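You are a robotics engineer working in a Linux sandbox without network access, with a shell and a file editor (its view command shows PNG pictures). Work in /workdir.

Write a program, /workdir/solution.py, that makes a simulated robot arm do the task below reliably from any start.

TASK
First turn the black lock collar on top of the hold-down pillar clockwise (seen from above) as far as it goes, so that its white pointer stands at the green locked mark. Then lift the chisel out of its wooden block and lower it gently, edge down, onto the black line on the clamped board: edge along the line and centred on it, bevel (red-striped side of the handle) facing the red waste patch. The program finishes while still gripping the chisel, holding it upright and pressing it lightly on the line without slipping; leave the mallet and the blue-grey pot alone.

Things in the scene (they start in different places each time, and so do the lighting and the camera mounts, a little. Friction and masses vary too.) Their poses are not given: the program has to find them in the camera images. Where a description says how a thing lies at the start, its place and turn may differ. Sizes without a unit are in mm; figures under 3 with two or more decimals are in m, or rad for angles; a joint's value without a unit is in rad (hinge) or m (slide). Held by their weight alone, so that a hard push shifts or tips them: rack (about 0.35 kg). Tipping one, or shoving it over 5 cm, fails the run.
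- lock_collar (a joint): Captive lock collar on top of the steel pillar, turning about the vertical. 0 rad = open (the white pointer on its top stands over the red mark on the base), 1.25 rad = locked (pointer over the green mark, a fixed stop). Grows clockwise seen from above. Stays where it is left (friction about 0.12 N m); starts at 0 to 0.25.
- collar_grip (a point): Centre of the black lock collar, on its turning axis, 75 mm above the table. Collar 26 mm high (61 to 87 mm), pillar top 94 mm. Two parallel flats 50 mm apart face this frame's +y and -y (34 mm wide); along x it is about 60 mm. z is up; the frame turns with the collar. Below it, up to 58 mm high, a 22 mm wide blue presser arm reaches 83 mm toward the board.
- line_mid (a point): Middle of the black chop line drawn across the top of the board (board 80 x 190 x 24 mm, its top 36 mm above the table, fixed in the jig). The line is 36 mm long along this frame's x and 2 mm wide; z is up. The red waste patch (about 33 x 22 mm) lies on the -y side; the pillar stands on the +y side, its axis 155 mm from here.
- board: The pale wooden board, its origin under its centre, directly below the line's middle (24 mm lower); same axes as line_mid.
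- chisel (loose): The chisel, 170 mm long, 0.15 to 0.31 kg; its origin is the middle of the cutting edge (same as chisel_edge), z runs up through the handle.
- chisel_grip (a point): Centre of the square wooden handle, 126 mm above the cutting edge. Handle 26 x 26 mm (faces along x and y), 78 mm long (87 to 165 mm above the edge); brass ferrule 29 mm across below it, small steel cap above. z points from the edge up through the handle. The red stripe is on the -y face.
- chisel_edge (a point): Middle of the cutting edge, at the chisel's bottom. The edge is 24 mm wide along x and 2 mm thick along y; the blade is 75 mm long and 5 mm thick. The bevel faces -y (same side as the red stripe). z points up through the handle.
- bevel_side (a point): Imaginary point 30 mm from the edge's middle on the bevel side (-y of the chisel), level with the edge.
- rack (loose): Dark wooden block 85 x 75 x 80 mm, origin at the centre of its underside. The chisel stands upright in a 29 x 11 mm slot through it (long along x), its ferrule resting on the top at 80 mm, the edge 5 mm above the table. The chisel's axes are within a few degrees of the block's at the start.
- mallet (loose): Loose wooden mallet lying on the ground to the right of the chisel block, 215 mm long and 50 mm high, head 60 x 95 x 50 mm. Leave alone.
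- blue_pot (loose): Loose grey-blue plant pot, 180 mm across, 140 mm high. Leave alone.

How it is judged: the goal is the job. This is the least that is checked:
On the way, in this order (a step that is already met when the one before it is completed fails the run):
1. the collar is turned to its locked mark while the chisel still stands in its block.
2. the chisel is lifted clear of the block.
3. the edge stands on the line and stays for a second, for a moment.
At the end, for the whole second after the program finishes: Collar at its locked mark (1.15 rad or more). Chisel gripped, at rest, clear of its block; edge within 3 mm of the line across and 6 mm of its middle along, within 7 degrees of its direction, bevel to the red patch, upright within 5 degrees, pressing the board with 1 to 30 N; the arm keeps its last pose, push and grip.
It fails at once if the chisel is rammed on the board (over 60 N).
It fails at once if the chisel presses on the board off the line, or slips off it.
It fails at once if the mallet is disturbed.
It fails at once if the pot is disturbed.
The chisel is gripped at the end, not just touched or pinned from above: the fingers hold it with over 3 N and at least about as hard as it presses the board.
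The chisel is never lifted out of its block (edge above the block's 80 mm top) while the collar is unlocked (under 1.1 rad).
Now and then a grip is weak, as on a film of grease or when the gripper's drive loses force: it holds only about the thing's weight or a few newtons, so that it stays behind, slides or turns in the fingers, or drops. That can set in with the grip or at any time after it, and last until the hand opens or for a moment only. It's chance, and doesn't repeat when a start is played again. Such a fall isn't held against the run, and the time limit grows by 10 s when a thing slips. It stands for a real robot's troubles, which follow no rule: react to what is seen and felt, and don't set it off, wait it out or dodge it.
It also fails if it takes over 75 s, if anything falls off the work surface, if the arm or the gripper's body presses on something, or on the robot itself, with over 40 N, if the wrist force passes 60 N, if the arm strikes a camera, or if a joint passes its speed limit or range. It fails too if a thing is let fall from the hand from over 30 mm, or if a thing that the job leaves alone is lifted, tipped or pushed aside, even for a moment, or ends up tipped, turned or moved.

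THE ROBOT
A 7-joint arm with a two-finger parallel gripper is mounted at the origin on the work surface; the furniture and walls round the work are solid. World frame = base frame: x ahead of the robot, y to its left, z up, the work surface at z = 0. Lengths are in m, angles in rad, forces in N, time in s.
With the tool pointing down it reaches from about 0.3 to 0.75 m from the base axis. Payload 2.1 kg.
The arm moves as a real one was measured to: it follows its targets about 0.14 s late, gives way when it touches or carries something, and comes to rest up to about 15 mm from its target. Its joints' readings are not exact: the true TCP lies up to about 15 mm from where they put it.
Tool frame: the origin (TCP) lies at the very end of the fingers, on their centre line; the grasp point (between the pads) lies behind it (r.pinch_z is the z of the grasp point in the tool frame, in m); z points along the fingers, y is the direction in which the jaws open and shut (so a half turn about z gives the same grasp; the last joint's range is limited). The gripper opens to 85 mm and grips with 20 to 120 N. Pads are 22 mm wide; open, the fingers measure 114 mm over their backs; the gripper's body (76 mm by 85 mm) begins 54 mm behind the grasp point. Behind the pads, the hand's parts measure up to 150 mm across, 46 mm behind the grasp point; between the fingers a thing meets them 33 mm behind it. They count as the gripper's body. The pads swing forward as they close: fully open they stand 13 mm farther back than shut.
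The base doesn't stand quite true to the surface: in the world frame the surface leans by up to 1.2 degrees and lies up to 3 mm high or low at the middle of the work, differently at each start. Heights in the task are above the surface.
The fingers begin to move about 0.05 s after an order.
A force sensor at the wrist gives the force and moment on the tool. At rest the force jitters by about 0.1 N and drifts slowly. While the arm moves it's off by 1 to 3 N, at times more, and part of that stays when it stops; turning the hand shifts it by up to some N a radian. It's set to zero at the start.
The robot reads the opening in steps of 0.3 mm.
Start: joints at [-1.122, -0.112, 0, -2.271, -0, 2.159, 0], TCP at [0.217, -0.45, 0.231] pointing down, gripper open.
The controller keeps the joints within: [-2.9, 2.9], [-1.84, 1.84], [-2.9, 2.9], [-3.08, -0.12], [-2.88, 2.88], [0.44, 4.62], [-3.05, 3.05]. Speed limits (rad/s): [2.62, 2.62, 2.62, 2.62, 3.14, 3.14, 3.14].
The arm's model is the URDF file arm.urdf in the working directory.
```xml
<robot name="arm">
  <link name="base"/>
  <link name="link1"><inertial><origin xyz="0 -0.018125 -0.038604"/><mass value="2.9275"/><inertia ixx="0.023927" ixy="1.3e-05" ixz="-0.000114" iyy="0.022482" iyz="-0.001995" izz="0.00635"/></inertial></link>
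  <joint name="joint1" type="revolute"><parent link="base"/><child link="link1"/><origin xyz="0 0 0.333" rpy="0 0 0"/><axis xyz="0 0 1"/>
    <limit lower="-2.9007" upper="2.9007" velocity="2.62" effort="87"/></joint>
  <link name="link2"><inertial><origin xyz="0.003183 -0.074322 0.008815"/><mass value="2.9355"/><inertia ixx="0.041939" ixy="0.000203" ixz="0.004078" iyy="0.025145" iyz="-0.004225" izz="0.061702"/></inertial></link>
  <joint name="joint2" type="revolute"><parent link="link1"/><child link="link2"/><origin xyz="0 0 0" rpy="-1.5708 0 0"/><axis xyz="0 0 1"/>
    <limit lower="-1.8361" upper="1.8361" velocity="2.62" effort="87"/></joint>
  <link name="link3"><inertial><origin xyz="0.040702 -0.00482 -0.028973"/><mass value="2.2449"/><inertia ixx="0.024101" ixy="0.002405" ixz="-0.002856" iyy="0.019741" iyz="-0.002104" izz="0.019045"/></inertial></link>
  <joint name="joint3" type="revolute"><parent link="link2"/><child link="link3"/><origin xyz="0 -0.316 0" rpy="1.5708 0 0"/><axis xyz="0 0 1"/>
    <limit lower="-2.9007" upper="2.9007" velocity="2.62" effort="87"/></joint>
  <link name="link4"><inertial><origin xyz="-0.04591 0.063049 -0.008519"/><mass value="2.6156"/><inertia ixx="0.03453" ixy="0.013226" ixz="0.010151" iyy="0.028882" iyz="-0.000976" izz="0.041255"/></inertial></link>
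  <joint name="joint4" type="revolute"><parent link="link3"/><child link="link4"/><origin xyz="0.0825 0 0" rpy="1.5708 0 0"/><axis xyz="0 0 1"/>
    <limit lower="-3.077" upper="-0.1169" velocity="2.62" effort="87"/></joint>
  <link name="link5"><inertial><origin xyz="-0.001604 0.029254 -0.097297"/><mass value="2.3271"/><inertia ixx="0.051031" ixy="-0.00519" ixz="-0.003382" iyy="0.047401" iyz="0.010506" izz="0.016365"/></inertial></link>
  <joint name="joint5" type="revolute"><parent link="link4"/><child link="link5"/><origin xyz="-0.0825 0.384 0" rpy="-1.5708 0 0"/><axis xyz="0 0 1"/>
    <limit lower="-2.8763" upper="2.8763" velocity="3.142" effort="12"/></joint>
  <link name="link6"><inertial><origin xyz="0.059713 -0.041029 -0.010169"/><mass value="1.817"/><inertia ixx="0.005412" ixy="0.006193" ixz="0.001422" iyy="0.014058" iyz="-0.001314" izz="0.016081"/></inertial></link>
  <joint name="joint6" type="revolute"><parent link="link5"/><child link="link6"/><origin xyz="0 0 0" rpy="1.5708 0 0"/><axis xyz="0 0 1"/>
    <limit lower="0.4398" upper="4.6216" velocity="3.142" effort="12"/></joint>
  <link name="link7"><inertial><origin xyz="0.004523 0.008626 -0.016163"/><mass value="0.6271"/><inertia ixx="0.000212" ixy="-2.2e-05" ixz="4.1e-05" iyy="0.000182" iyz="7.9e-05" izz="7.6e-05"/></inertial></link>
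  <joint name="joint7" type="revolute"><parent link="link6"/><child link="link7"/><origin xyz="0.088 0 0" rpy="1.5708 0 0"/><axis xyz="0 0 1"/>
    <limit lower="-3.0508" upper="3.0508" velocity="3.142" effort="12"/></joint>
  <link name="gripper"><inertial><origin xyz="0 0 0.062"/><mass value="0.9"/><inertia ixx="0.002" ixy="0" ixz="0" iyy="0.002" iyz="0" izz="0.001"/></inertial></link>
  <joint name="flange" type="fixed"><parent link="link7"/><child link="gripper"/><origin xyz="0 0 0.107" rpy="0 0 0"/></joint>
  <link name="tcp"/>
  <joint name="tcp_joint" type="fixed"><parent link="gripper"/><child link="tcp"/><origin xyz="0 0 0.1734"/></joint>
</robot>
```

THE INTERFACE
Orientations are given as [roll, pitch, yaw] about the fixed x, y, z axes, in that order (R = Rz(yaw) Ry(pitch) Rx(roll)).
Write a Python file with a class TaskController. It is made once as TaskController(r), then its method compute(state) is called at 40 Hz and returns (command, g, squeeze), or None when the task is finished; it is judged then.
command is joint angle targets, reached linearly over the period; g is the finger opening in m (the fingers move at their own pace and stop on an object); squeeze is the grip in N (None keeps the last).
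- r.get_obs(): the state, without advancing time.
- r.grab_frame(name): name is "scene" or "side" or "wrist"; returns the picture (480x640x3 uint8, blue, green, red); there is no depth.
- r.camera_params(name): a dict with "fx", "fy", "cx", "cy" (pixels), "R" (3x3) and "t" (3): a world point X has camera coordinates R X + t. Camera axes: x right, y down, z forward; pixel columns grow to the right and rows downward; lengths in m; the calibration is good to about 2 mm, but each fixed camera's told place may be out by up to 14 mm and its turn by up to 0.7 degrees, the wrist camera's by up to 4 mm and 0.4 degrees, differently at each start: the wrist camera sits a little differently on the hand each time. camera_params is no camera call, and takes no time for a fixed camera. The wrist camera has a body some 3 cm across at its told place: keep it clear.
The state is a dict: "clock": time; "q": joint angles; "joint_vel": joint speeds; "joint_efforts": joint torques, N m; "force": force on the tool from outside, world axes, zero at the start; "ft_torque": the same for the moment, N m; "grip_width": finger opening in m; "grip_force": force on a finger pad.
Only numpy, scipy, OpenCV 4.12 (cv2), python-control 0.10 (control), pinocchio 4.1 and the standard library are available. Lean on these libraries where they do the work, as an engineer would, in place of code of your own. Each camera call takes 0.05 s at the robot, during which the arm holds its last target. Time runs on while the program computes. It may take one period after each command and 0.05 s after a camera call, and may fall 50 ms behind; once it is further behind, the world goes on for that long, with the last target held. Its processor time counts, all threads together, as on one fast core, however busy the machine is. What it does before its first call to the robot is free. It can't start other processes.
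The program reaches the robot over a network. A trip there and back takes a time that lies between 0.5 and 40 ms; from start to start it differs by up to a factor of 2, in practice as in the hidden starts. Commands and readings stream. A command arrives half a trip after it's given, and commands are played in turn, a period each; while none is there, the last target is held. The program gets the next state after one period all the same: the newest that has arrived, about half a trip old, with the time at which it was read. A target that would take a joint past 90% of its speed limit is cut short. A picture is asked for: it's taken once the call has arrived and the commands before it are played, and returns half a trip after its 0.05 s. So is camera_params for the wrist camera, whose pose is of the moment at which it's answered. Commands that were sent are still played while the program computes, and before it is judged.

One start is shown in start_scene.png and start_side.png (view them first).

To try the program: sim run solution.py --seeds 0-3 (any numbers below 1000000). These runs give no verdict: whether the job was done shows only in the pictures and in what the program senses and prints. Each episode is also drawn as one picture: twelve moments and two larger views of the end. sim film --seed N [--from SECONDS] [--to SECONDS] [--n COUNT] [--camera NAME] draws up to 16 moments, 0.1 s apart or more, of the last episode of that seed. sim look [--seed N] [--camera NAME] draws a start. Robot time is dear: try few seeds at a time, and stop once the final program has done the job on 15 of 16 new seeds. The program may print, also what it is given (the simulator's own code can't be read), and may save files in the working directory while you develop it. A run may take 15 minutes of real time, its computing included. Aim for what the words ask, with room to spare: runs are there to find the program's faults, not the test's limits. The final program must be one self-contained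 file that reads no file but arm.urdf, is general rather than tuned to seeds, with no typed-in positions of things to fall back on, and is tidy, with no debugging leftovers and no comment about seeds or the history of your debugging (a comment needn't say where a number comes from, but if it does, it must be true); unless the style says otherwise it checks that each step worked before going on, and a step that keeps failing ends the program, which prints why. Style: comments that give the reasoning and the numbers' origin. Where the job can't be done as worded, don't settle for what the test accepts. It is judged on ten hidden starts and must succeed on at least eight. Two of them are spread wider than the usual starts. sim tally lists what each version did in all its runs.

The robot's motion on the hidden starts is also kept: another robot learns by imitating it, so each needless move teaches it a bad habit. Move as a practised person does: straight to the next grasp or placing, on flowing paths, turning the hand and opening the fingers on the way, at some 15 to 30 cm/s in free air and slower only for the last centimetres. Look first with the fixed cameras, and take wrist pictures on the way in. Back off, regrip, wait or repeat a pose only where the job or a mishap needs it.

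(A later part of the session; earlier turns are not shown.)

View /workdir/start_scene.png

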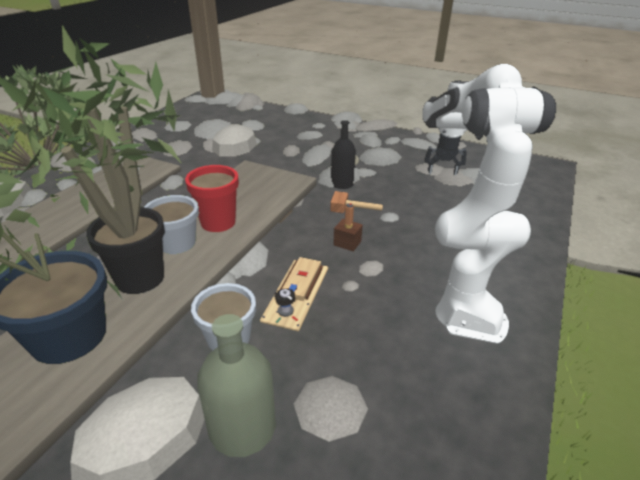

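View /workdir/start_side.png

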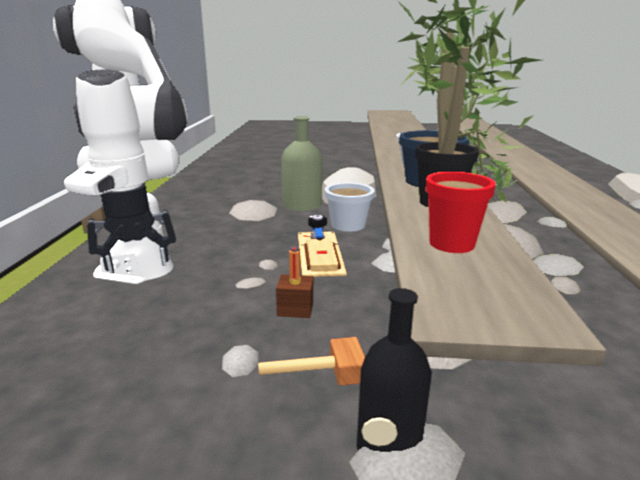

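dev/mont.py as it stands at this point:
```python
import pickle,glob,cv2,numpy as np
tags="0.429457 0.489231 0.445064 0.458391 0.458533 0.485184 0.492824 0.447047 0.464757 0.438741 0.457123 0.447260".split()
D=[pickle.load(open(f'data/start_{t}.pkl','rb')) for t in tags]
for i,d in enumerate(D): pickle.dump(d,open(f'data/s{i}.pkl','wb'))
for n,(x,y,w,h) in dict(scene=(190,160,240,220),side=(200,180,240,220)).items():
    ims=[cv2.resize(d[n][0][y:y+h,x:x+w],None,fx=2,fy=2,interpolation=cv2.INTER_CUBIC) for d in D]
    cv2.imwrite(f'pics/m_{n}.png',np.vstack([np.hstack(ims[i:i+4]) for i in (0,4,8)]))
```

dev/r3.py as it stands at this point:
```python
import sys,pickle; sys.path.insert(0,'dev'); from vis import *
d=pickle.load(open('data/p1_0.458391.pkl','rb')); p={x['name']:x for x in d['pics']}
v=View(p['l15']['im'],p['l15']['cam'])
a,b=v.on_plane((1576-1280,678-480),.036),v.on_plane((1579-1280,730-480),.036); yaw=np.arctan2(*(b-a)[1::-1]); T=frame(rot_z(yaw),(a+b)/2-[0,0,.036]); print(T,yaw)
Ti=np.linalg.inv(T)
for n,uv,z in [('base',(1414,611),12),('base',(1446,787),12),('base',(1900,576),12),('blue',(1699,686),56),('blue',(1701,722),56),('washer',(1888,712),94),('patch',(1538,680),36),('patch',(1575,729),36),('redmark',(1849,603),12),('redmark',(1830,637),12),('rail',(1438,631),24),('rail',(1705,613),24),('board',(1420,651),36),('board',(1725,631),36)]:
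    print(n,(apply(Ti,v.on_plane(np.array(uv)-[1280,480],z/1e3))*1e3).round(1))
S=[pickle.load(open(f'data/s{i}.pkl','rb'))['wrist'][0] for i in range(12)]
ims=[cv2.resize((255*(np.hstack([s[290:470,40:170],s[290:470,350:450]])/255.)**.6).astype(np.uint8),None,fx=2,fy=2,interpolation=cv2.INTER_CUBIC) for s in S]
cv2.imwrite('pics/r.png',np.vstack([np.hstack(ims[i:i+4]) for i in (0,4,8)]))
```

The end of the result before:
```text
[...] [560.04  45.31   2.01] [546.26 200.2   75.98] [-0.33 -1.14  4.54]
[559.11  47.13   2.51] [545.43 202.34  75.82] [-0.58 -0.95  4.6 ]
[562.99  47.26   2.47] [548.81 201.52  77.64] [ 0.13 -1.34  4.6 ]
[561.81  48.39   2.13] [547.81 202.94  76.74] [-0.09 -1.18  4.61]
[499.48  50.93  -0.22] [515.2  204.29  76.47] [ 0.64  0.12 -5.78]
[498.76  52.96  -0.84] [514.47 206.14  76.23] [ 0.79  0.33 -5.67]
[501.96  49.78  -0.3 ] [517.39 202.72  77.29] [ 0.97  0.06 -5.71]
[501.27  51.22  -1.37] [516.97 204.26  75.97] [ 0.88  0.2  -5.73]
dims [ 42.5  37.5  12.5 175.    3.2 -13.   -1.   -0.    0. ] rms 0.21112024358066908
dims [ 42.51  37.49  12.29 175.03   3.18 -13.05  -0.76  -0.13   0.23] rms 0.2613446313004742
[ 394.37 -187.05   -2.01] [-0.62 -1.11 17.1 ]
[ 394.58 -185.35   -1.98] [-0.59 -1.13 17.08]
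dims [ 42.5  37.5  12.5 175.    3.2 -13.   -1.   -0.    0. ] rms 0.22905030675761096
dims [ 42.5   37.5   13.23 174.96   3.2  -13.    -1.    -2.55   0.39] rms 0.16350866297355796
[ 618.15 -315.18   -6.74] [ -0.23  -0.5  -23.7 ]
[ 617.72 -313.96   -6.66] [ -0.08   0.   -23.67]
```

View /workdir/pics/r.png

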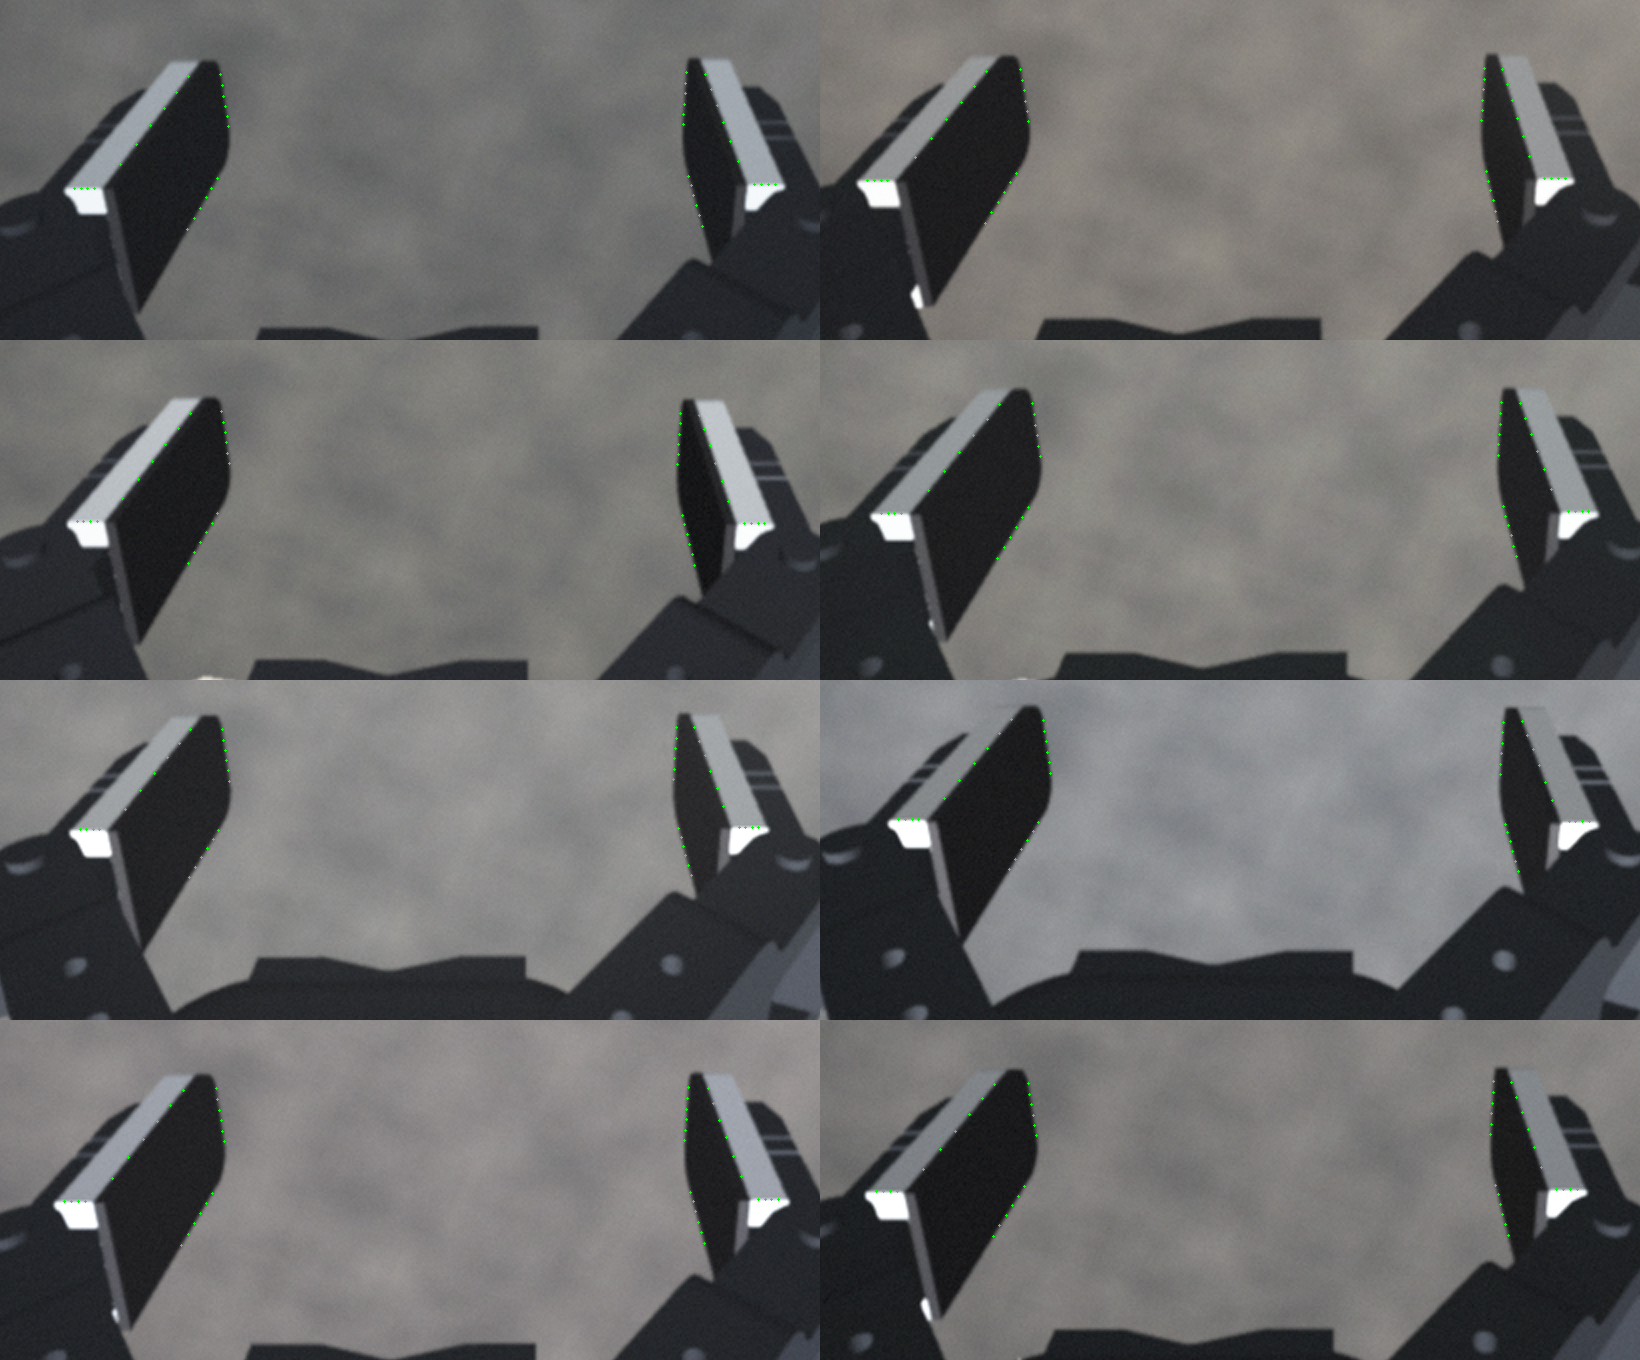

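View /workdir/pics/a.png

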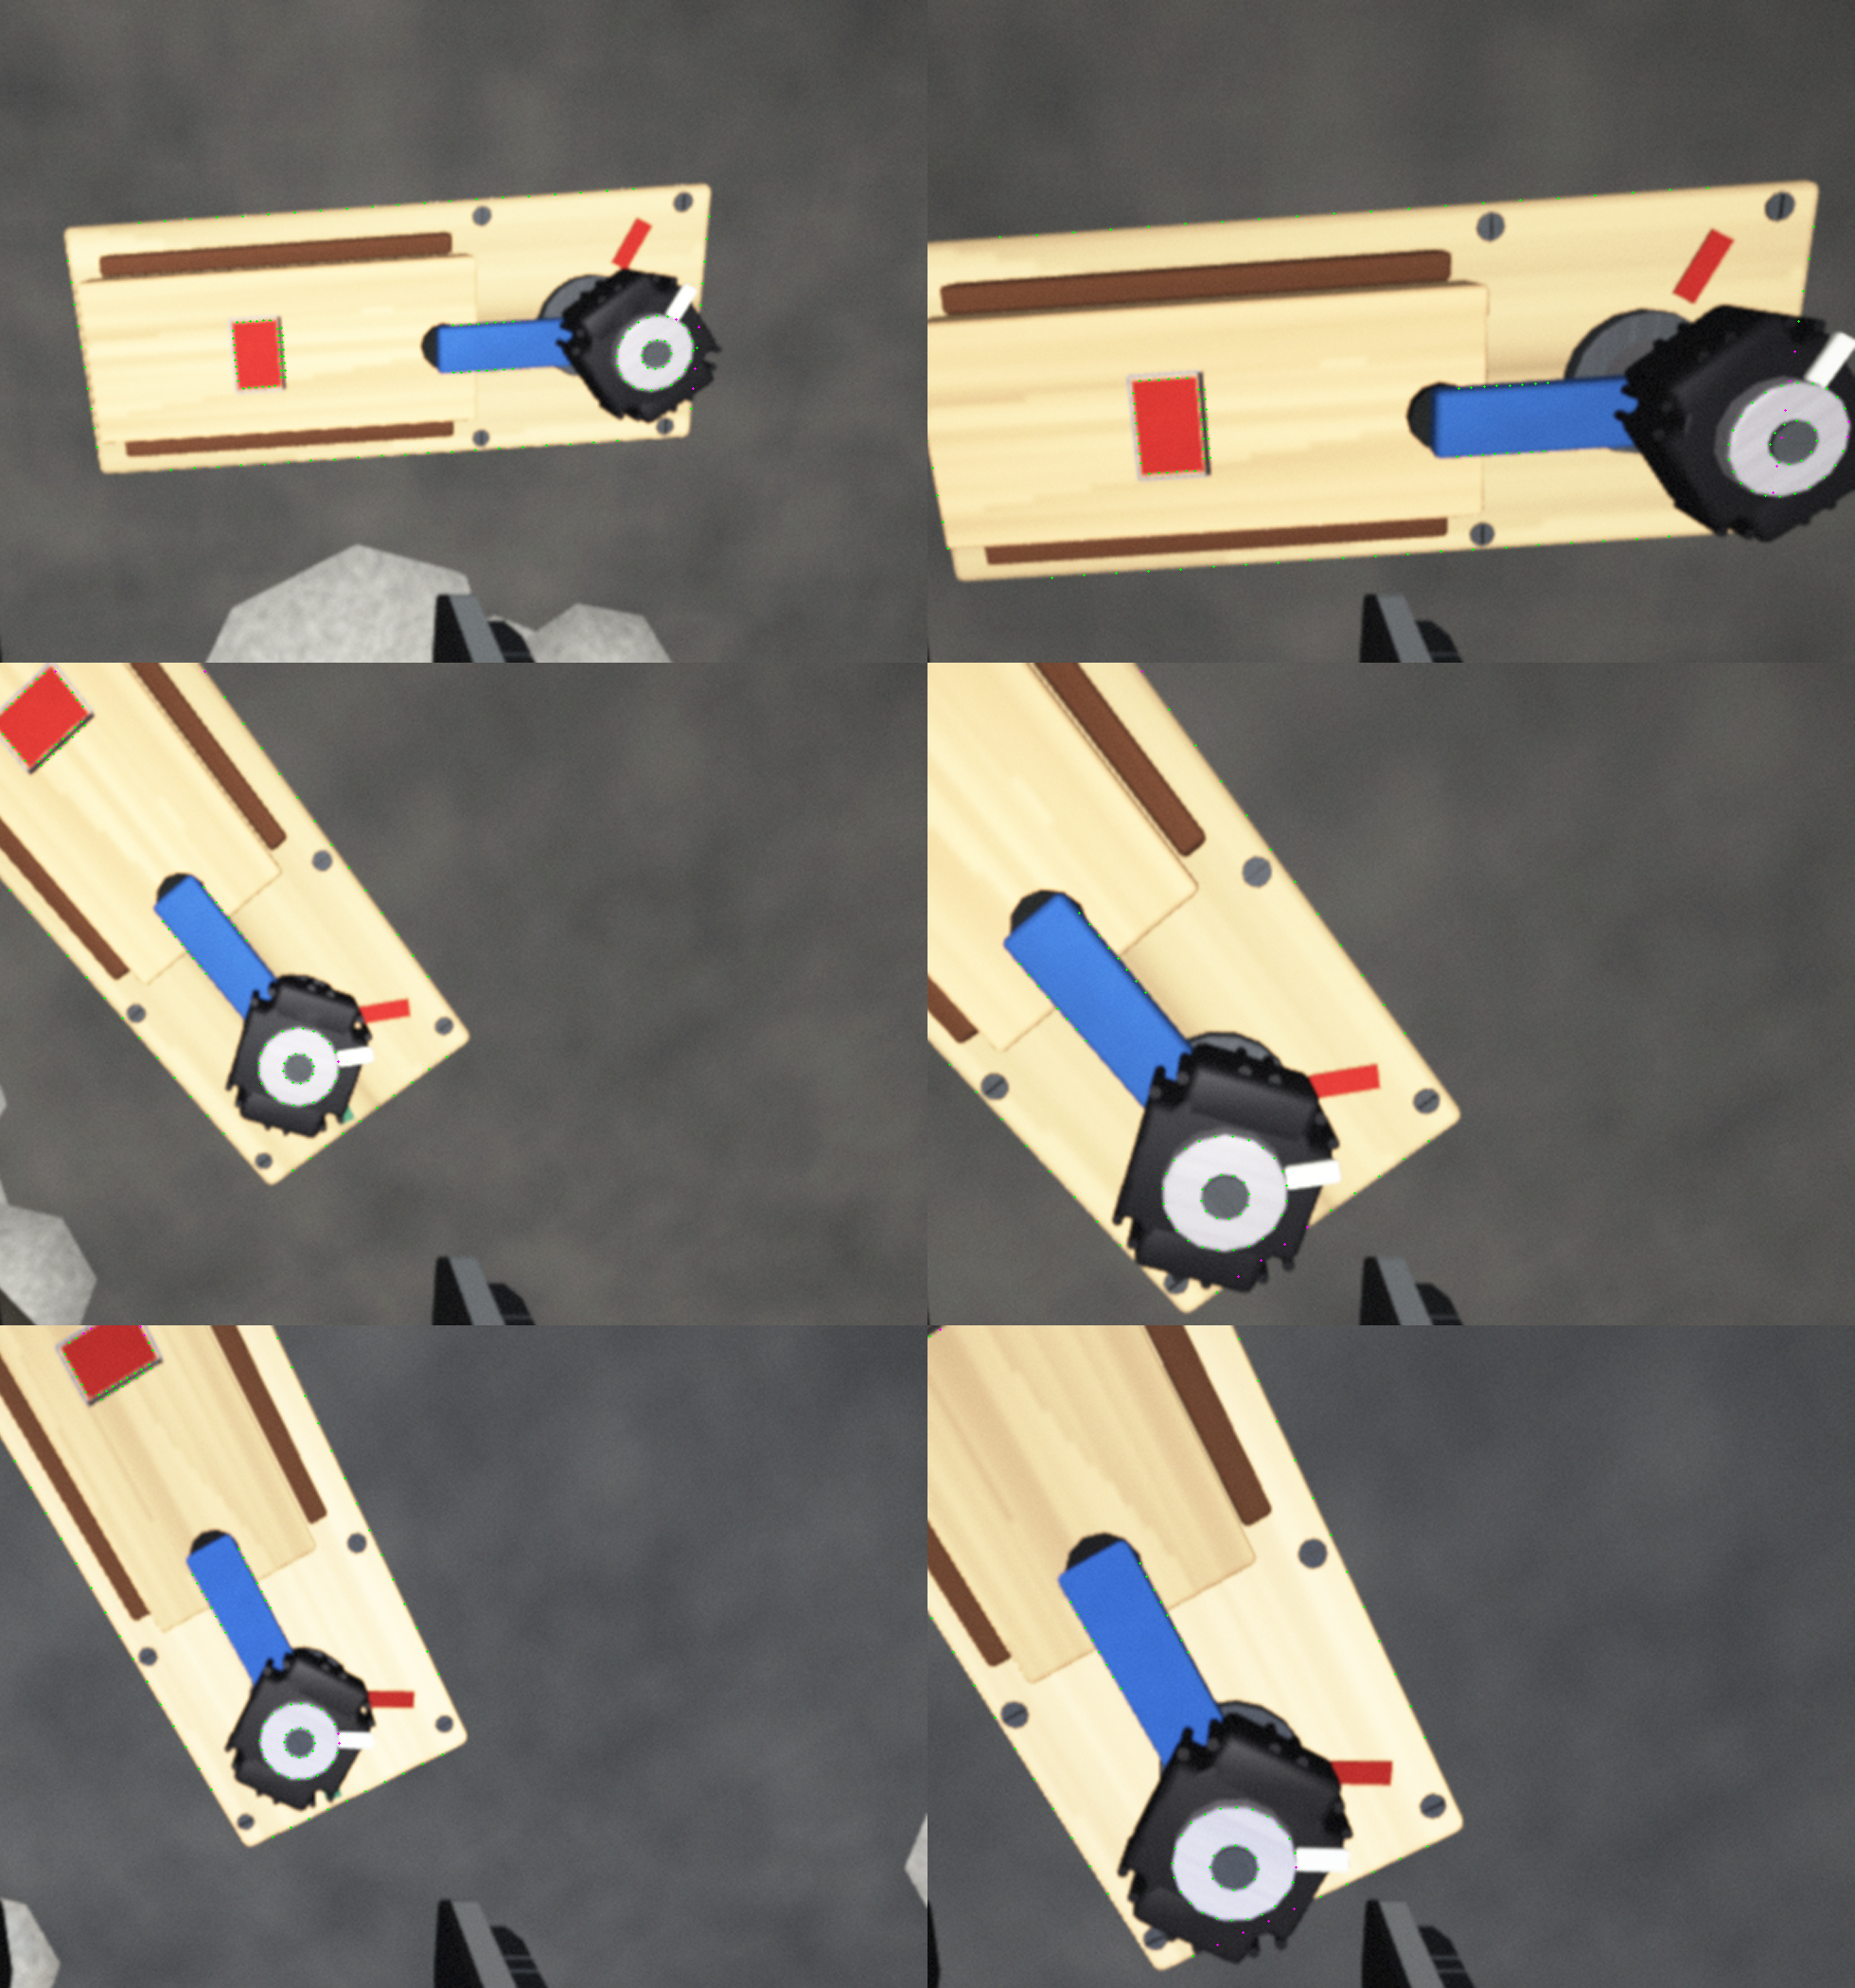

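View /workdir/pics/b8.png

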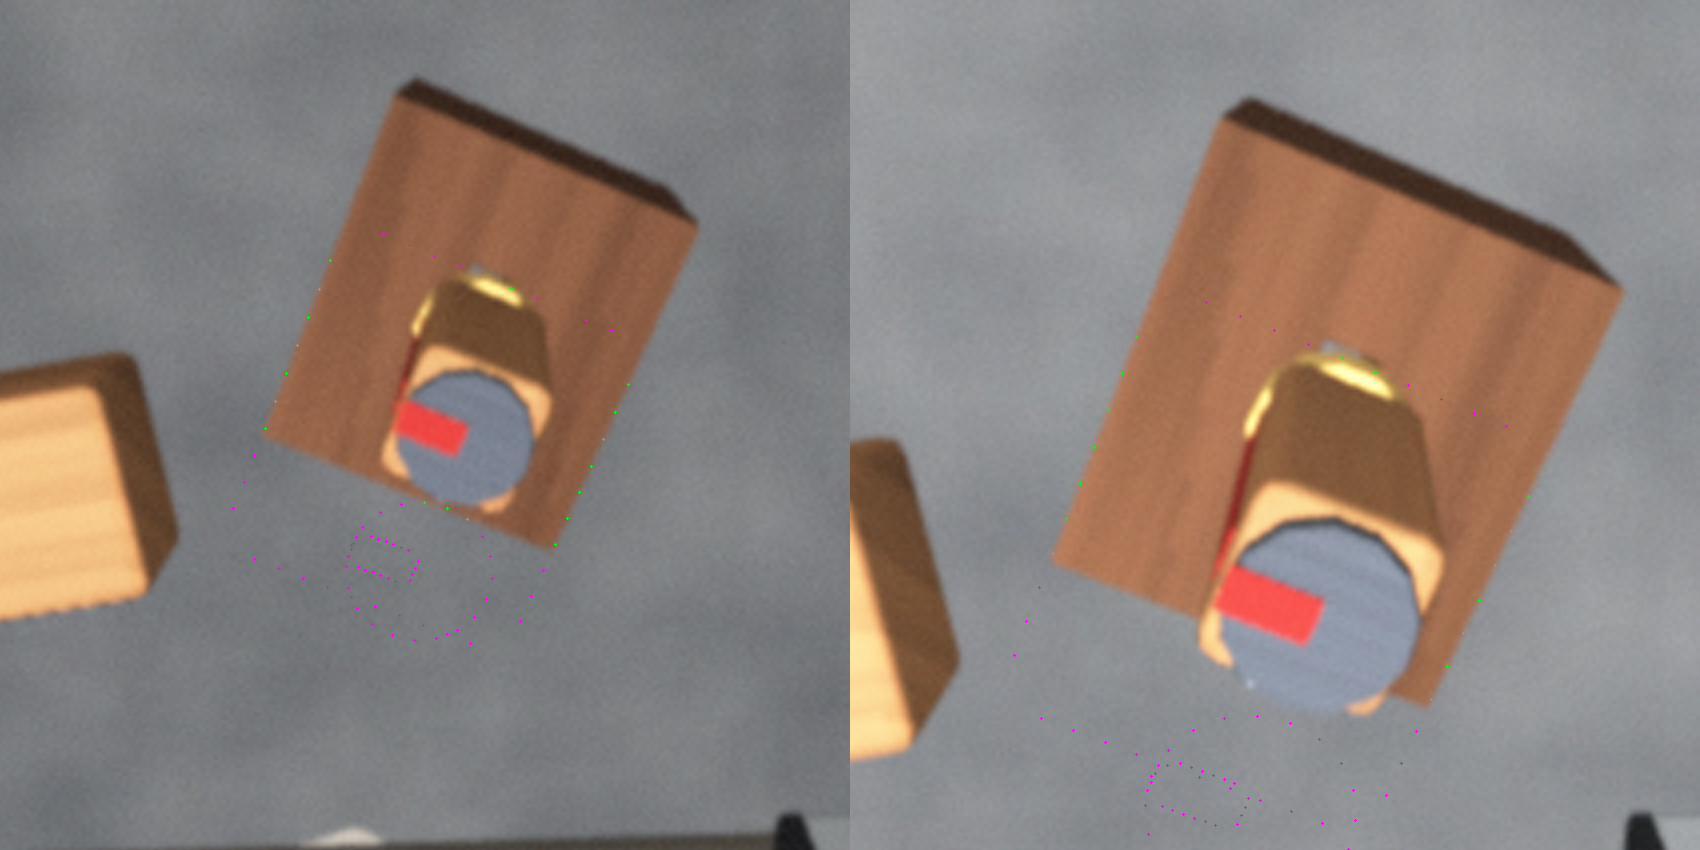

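```bash
cd /workdir; cat > solution.py <<'E'
"""Lock the hold-down collar, then stand the chisel on the chop line."""
import cv2
import numpy as np
import pinocchio as pin

cv2.setNumThreads(1)        # the processor time of all threads counts

DT = 0.025
MM = 1e-3

# ------------------------------------------------------------------ geometry
DOWN = np.diag([1.0, -1.0, -1.0])       # the tool pointing down, at yaw 0


class Failure(Exception):
    """A step that kept failing; it ends the program."""


def frame(R=np.eye(3), p=(0.0, 0.0, 0.0)):
    T = np.eye(4)
    T[:3, :3], T[:3, 3] = R, p
    return T


def rot_z(angle):
    return pin.exp3(np.array([0.0, 0.0, angle]))


def upright(x, y, yaw):
    return frame(rot_z(yaw), (x, y, 0.0))


def apply(T, points):
    return points @ T[:3, :3].T + T[:3, 3]


def yaw_of(T):
    return np.arctan2(T[1, 0], T[0, 0])


def wrap(angle):
    return (angle + np.pi) % (2 * np.pi) - np.pi


# A hand pose is the vector (x, y, z, yaw, lean about x, lean about y).
ACROSS, HEIGHT, YAW, ALL = [0, 1, 3, 4, 5], [2], [3], list(range(6))


def pose_to_frame(pose):
    lean = pin.exp3(np.array([pose[4], pose[5], 0.0]))
    return frame(lean @ rot_z(pose[3]) @ DOWN, pose[:3])


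def frame_to_pose(T):
    yaw = yaw_of(T)
    lean = pin.log3(T[:3, :3] @ DOWN @ rot_z(-yaw))
    return np.r_[T[:3, 3], yaw + lean[2], lean[:2]]


# -------------------------------------------------------------- object models
RED, BLUE, PALE, BROWN, WARM = range(5)
COLOURS = [[(0, 5, 120, 255, 60, 255), (172, 180, 120, 255, 60, 255)],
           [(100, 120, 120, 255, 70, 255)],
           [(12, 35, 25, 150, 150, 255)],
           [(3, 14, 70, 220, 22, 215)],
           [(0, 30, 90, 255, 50, 255), (172, 180, 90, 255, 50, 255)]]


def face(centre, u, v, colour, nu, nv, weight=1.0):
    """Samples of a coloured rectangle centre +-u +-v that faces u x v."""
    a, b = np.meshgrid((2 * np.arange(nu) + 1) / nu - 1, (2 * np.arange(nv) + 1) / nv - 1)
    points = (centre + np.outer(a, u) + np.outer(b, v)) * MM
    normal = np.cross(u, v) * weight / (nu * nv)
    return np.c_[points, np.tile(np.r_[normal, colour], (nu * nv, 1))]


def box_sides(hx, hy, z0, z1, colour, nu, nv, weight=1.0):
    z, up = (z0 + z1) / 2, (0, 0, (z1 - z0) / 2)
    return np.vstack([part for s in (-1, 1) for part in (
        face((s * hx, 0, z), (0, s * hy, 0), up, colour, nu, nv, weight),
        face((0, s * hy, z), (-s * hx, 0, 0), up, colour, nu, nv, weight))])


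JIG_FACES = np.vstack([
    face((0, -12, 36), (16, 0, 0), (0, 11, 0), RED, 4, 3, 8),
    face((0, 95, 56), (11, 0, 0), (0, 22, 0), BLUE, 3, 5, 6),
    face((0, -60, 36), (40, 0, 0), (0, 35, 0), PALE, 5, 4),
    face((0, 35, 36), (40, 0, 0), (0, 30, 0), PALE, 5, 3),
    face((-50, 155, 12), (15, 0, 0), (0, 58, 0), PALE, 3, 6),
    face((50, 155, 12), (15, 0, 0), (0, 58, 0), PALE, 3, 6)])
JIG_CORE = [((0, 0, 56), BLUE)]
RACK_FACES = np.vstack([
    face((0, 0, 80), (42.5, 0, 0), (0, 37.5, 0), BROWN, 8, 8),
    box_sides(42.5, 37.5, 0, 80, BROWN, 6, 5),
    box_sides(13, 13, 92, 170, WARM, 2, 4),
    face((0, -13, 131), (3.5, 0, 0), (0, 0, 35), RED, 2, 5, 4),
    face((0, -7, 175), (3, 0, 0), (0, 6, 0), RED, 2, 3, 10)])
RACK_CORE = [((0, 0, 20), BROWN), ((0, 0, 45), BROWN), ((0, 0, 65), BROWN),
             ((0, 0, 105), WARM), ((0, 0, 130), WARM), ((0, 0, 155), WARM)]

BRIGHTER, DARKER = (1 / 3,) * 3, (-1 / 3,) * 3


def line(a, b, out, change, n):
    a, b = np.array(a, float), np.array(b, float)
    points = (a + np.linspace(0.1, 0.9, n)[:, None] * (b - a)) * MM
    return np.c_[points, np.tile(np.r_[(b - a) / np.linalg.norm(b - a), out, change], (n, 1))]


def rectangle(x0, x1, y0, y1, z, change, nx, ny):
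    return np.vstack([line((x0, y0, z), (x1, y0, z), (0, -1, 0), change, nx),
                      line((x0, y1, z), (x1, y1, z), (0, 1, 0), change, nx),
                      line((x0, y0, z), (x0, y1, z), (-1, 0, 0), change, ny),
                      line((x1, y0, z), (x1, y1, z), (1, 0, 0), change, ny)])


def circle(centre, radius, change, n):
    a = np.arange(n) * 2 * np.pi / n
    out = np.c_[np.cos(a), np.sin(a), 0 * a]
    return np.c_[(centre + radius * out) * MM, np.cross((0, 0, 1), out), out, np.tile(change, (n, 1))]


PAD_EDGES = np.vstack([edge for s in (-1, 1) for edge in (
    line((-7, s * 42.75, -13.8), (7, s * 42.75, -13.8), (0, 0, 1), BRIGHTER, 6),
    line((11.2, s * 42.75, -20), (11.2, s * 42.75, -36), (1, 0, 0), BRIGHTER, 6),
    line((-10.8, s * 44.2, -20), (-10.8, s * 44.2, -49), (0, s, 0), BRIGHTER, 6),
    line((-10.8, s * 45, -50.9), (-10.8, s * 48.5, -50.9), (0, 0, -1), BRIGHTER, 4))])
JIG_EDGES = np.vstack([
    line((-16, -22.6, 36), (16, -22.6, 36), (0, -1, 0), (0, 1, 0), 8),          # waste patch
    line((-16.2, -22, 36), (-16.2, -2, 36), (-1, 0, 0), (0, 1, 0), 6),
    line((16.2, -22, 36), (16.2, -2, 36), (1, 0, 0), (0, 1, 0), 6),
    line((-18, 0.9, 36), (18, 0.9, 36), (0, 1, 0), (0, 0, 1), 10),              # chop line
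    line((-18, -0.9, 36), (18, -0.9, 36), (0, -1, 0), (0, 0, 1), 10),
    rectangle(-64.4, 64.4, -103.7, 213.8, 12, (0, 0, -1), 8, 20),               # base plate
    line((-11, 76, 55.3), (-11, 110, 55.3), (-1, 0, 0), (-1, 0, 1), 6),         # presser arm
    line((11, 76, 55.3), (11, 110, 55.3), (1, 0, 0), (-1, 0, 1), 6),
    circle((0, 155, 92.4), 15.6, DARKER, 16),                                   # washer
    circle((0, 155, 94), 6, BRIGHTER, 8)])                                      # its screw
RACK_EDGES = rectangle(-42.5, 42.5, -37.5, 37.5, 80, (0.6, 0, -1), 12, 12)
CAP_EDGES = np.vstack([circle((0, 0, 170), 12.3, (-1, 0, 1), 20),
                       rectangle(-3.2, 3.2, -13, -0.8, 170.3, (0, 1, -1), 4, 8)])

PILLAR = np.array([0.0, 0.155, 0.0])
LOCKED = 1.25
FLATS_FROM_POINTER = np.radians(-116)


# --------------------------------------------------------------------- vision
class View:
    """A picture with its camera."""

    def __init__(self, image, params, world_to_camera=None):
        self.image = image
        self.focal = np.array([params["fx"], params["fy"]])
        self.centre = np.array([params["cx"], params["cy"]])
        self.T = frame(params["R"], params["t"]) if world_to_camera is None else world_to_camera
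        self.gap = None
        self._colours = None

    def project(self, points):
        X = apply(self.T, points)
        return X[..., :2] / np.maximum(X[..., 2:], MM) * self.focal + self.centre

    def sees(self, uv, margin=0):
        u, v = uv[..., 0], uv[..., 1]
        seen = (u > margin) & (u < 639 - margin) & (v > margin) & (v < 479 - margin)
        if self.gap is not None:
            left, right, tips, palm = self.gap
            seen &= (v < tips - margin) | ((u > left + margin) & (u < right - margin) & (v < palm - margin))
        return seen

    def colour_at(self, points, colour):
        """+1 where a point shows its colour, -1 where it doesn't, 0 where it is out of sight."""
        if self._colours is None:
            hsv = cv2.cvtColor(self.image, cv2.COLOR_BGR2HSV)
            self._colours = np.array([cv2.blur(sum(cv2.inRange(hsv, r[0::2], r[1::2]) for r in ranges), (3, 3))
                                      for ranges in COLOURS])
        uv = self.project(points)
        seen = self.sees(uv)
        pixel = (uv * seen[..., None] + 0.5).astype(int)
        return (self._colours[colour, pixel[..., 1], pixel[..., 0]] / 127.5 - 1) * seen

    def sample(self, uv):
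        uv = uv.astype(np.float32)
        return cv2.remap(self.image, uv[..., 0], uv[..., 1], cv2.INTER_LINEAR).astype(float)

    def match(self, faces, guess, reach, step, yaw_reach, yaw_step):
        """Best (x, y, yaw) on a grid round the guess, and the share of the model that agrees."""
        shifts = np.arange(-reach, reach + step / 2, step)
        grid = np.array([(guess[0] + dx, guess[1] + dy, 0.0) for dx in shifts for dy in shifts])
        eye = np.linalg.inv(self.T)[:3, 3] - (guess[0], guess[1], 0.0)
        best = (-np.inf, None, 0.0)
        for yaw in guess[2] + np.arange(-yaw_reach, yaw_reach + yaw_step / 2, yaw_step):
            R = rot_z(yaw)
            points = faces[:, :3] @ R.T
            rays = eye - points
            area = np.sum(faces[:, 3:6] @ R.T * rays, axis=1) / np.linalg.norm(rays, axis=1)
            front = area > 0
            scores = self.colour_at(grid[:, None] + points[front], faces[front, 6].astype(int)) @ area[front]
            i = scores.argmax()
            if scores[i] > best[0]:
                best = (scores[i], np.r_[grid[i, :2], wrap(yaw)], scores[i] / area[front].sum())
        return best[1:]

    def find_edges(self, edges, T, reach):
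        points = apply(T, edges[:, :3])
        uv = self.project(points)
        along = self.project(points + 0.1 * MM * edges[:, 3:6] @ T[:3, :3].T) - uv
        out = self.project(points + 0.1 * MM * edges[:, 6:9] @ T[:3, :3].T) - uv
        normal = along[:, ::-1] * (1, -1)
        normal *= (np.sign(np.sum(normal * out, axis=1)) / np.linalg.norm(normal, axis=1))[:, None]
        steps = np.arange(-reach - 1.5, reach + 1.6, 0.5)
        profile = np.sum(self.sample(uv[:, None] + steps[:, None] * normal[:, None]) * edges[:, None, 9:], axis=2)
        slope = (profile[:, 4:] - profile[:, :-4]) / 2
        peak = np.clip(slope.argmax(axis=1), 1, slope.shape[1] - 2)
        a, b, c = (slope[np.arange(len(edges)), peak + k] for k in (-1, 0, 1))
        offset = steps[peak + 2] + 0.25 * (a - c) / np.minimum(a - 2 * b + c, -1e-6)
        seen = self.sees(uv, reach + 2)
        return uv + offset[:, None] * normal, normal, seen & (b > 6) & (b >= a) & (b >= c), seen

    def fit(self, edges, guess, sigma, reaches):
        """Pose that lays the model's edges on the picture's, and the share of them that it does."""
        sigma, change, T = np.array(sigma), np.zeros(6), guess
        for reach in reaches:
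            target, normal, found, seen = self.find_edges(edges, T, reach)
            for _ in range(4):
                camera = self.T @ T
                X = apply(camera, edges[:, :3])
                error = np.sum((X[:, :2] / X[:, 2:] * self.focal + self.centre - target) * normal, axis=1)
                n = normal * self.focal / X[:, 2:]
                pull = np.c_[n, -np.sum(n * X[:, :2], axis=1) / X[:, 2]] @ camera[:3, :3]
                J = np.c_[pull, np.cross(edges[:, :3], pull)]
                w = found / ((reach / 4) ** 2 + error ** 2)
                change -= np.linalg.solve((J.T * w) @ J + np.diag(sigma ** -2), (J.T * w) @ error + change / sigma ** 2)
                T = guess @ frame(pin.exp3(change[3:]), change[:3])
        return T, np.sum(found & (np.abs(error) < 1)) / max(seen.sum(), len(edges) / 2)


def survey(views, faces, core, core_at, name):
    """(x, y, yaw) of a thing from the fixed cameras, searched for wherever the arm reaches."""
    grid = np.mgrid[0:0.85:0.01, -0.85:0.85:0.01, 0:1].reshape(3, -1).T
    radius = np.linalg.norm(grid, axis=1)
    grid = grid[(radius > 0.25) & (radius < 0.85)]
    maps = []
    for view in views:
        maps.append(sum(view.colour_at(grid + np.array(p) * MM, colour) for p, colour in core))
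    votes = sum(maps)
    best = (0.0, None)
    for _ in range(3):
        spot = grid[votes.argmax()]
        votes[np.linalg.norm(grid - spot, axis=1) < 0.06] = -np.inf
        centred = faces - np.r_[core_at, np.zeros(4)]
        found = [view.match(centred, np.r_[spot[:2], 0.0], 0.03, 0.01, np.pi, np.pi / 12) for view in views]
        found = [view.match(centred, pose, 0.009, 0.003, 0.2, 0.05) for view, (pose, _) in zip(views, found)]
        print(name, spot, found)
        score = sum(max(share, 0) for _, share in found)
        if score > best[0]:
            best = (score, found)
        if min(share for _, share in found) > 0.4:
            break
    return best[1]
E
cat > dev/t1.py <<'E'
import sys,pickle,time; sys.path.insert(0,'.'); from solution import *
np.set_printoptions(precision=3,suppress=True,linewidth=160)
ims=[]
for i in range(12):
    d=pickle.load(open(f'data/s{i}.pkl','rb')); V=[View(*d[n]) for n in ('scene','side')]
    t=time.process_time(); print('--',i)
    survey(V,JIG_FACES,JIG_CORE,(0,.095,0),'jig'); survey(V,RACK_FACES,RACK_CORE,(0,0,0),'rack'); print(time.process_time()-t)
    if i in (0,5,10): ims.append(np.vstack([np.hstack([v.image[140:380,180:440]]+[cv2.cvtColor(c[140:380,180:440],8) for c in v._colours]) for v in V]))
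cv2.imwrite('pics/r.png',np.vstack(ims))
E
OMP_NUM_THREADS=1 python3 dev/t1.py
```

View /workdir/pics/r.png

```text
-- 0
jig [0.6  0.26 0.  ] [(array([ 0.587,  0.253, -0.312]), np.float64(0.35102362322824743)), (array([ 0.603,  0.26 , -0.262]), np.float64(0.5772809208234716))]
jig [ 0.   -0.84  0.  ] [(array([-0.039, -0.879,  0.   ]), np.float64(-1.0)), (array([-0.039, -0.879,  2.942]), np.float64(0.0))]
jig [ 0.   -0.77  0.  ] [(array([-0.039, -0.809,  0.   ]), np.float64(-1.0000000000000002)), (array([-0.039, -0.809, -3.03 ]), np.float64(0.0))]
rack [ 0.54 -0.16  0.  ] [(array([ 0.53 , -0.163,  0.   ]), np.float64(0.707505865720141)), (array([ 0.55 , -0.17 , -0.162]), np.float64(0.7297957205529206))]
0.09318035399999999
-- 1
jig [0.47 0.31 0.  ] [(array([0.47 , 0.314, 0.262]), np.float64(0.48439405560656534)), (array([0.477, 0.28 , 0.262]), np.float64(0.6890950043024189))]
rack [ 0.43 -0.19  0.  ] [(array([ 0.417, -0.157,  0.312]), np.float64(0.8093362035283904)), (array([ 0.42 , -0.193,  0.312]), np.float64(0.7703560210510201))]
0.055355107999999986
-- 2
jig [0.56 0.25 0.  ] [(array([ 0.564,  0.263, -0.262]), np.float64(0.5118071225655596)), (array([ 0.587,  0.253, -0.262]), np.float64(0.426575073537578))]
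rack [ 0.63 -0.26  0.  ] [(array([ 0.617, -0.227,  1.459]), np.float64(0.7542039488161828)), (array([ 0.64 , -0.267, -0.15 ]), np.float64(0.8249506103800612))]
0.05459858900000003
-- 3
jig [0.56 0.13 0.  ] [(array([0.56 , 0.134, 0.05 ]), np.float64(0.4865866415141208)), (array([0.563, 0.11 , 0.05 ]), np.float64(0.7454979395185894))]
rack [ 0.39 -0.17  0.  ] [(array([ 0.397, -0.187,  0.262]), np.float64(0.7634448294183853)), (array([ 0.403, -0.209,  0.162]), np.float64(0.7893106386918795))]
0.054779519
-- 4
jig [0.56 0.09 0.  ] [(array([ 0.56 ,  0.087, -0.262]), np.float64(0.5760084335645207)), (array([ 0.56 ,  0.087, -0.262]), np.float64(0.4117201725838116))]
rack [ 0.49 -0.22  0.  ] [(array([ 0.5  , -0.223,  0.885]), np.float64(0.7610221669756876)), (array([ 0.493, -0.21 ,  2.418]), np.float64(0.8402260002504276))]
0.05558778899999994
-- 5
jig [0.5  0.14 0.  ] [(array([ 0.523,  0.133, -0.1  ]), np.float64(0.5416347882672377)), (array([ 0.507,  0.153, -0.162]), np.float64(0.5642816292397956))]
rack [ 0.57 -0.32  0.  ] [(array([ 0.6  , -0.32 , -0.412]), np.float64(0.7822874626416637)), (array([ 0.58 , -0.313, -0.424]), np.float64(0.8057040475169944))]
0.05689370800000004
-- 6
jig [0.59 0.05 0.  ] [(array([ 0.597,  0.06 , -0.05 ]), np.float64(0.4015462022210738)), (array([ 0.586,  0.076, -0.1  ]), np.float64(0.8143865607742667))]
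rack [ 0.45 -0.22  0.  ] [(array([ 0.463, -0.236,  0.312]), np.float64(0.7576750014818587)), (array([ 0.447, -0.214,  0.2  ]), np.float64(0.7967026603675053))]
0.054238989000000015
-- 7
jig [0.55 0.29 0.  ] [(array([ 0.55 ,  0.293, -0.212]), np.float64(0.47892094120230705)), (array([ 0.557,  0.314, -0.162]), np.float64(0.503565103732951))]
rack [ 0.53 -0.26  0.  ] [(array([ 0.527, -0.267,  0.212]), np.float64(0.7713919022743757)), (array([ 0.543, -0.28 ,  0.324]), np.float64(0.8000081439362581))]
0.05489512899999993
-- 8
jig [0.48 0.14 0.  ] [(array([0.48 , 0.15 , 0.162]), np.float64(0.44203324627319784)), (array([0.467, 0.154, 0.212]), np.float64(0.5406286040564545))]
rack [ 0.53 -0.27  0.  ] [(array([ 0.547, -0.284, -0.574]), np.float64(0.7924647402788685)), (array([ 0.53 , -0.266, -0.574]), np.float64(0.816324348992159))]
0.056237388
-- 9
jig [0.49 0.05 0.  ] [(array([0.49 , 0.063, 0.162]), np.float64(0.4387151386922794)), (array([0.49 , 0.037, 0.312]), np.float64(0.22349137968924535))]
jig [ 0.   -0.84  0.  ] [(array([-0.039, -0.879,  0.   ]), np.float64(-0.9999999999999999)), (array([-0.039, -0.879,  2.942]), np.float64(0.0))]
jig [ 0.   -0.77  0.  ] [(array([-0.039, -0.809,  0.   ]), np.float64(-1.0)), (array([-0.039, -0.809, -3.08 ]), np.float64(0.0))]
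rack [ 0.51 -0.26  0.  ] [(array([ 0.5  , -0.26 , -0.835]), np.float64(0.7285176225014578)), (array([ 0.5  , -0.276,  2.306]), np.float64(0.8739641612571407))]
0.09217890400000006
-- 10
jig [0.55 0.11 0.  ] [(array([ 0.55 ,  0.09 , -0.212]), np.float64(0.476625660352718)), (array([ 0.55 ,  0.123, -0.212]), np.float64(0.6943916367236678))]
rack [ 0.42 -0.16  0.  ] [(array([ 0.43 , -0.17 , -0.412]), np.float64(0.7566588544504501)), (array([ 0.43 , -0.14 , -0.424]), np.float64(0.8057915675608631))]
0.056522158000000045
-- 11
jig [0.53 0.08 0.  ] [(array([ 0.526,  0.077, -0.262]), np.float64(0.48374107941589234)), (array([ 0.53 ,  0.087, -0.262]), np.float64(0.7012718187290844))]
rack [ 0.57 -0.33  0.  ] [(array([ 0.573, -0.347,  1.409]), np.float64(0.8014704625844735)), (array([ 0.577, -0.323, -2.406]), np.float64(0.8754440378112734))]
0.05484786900000005
```

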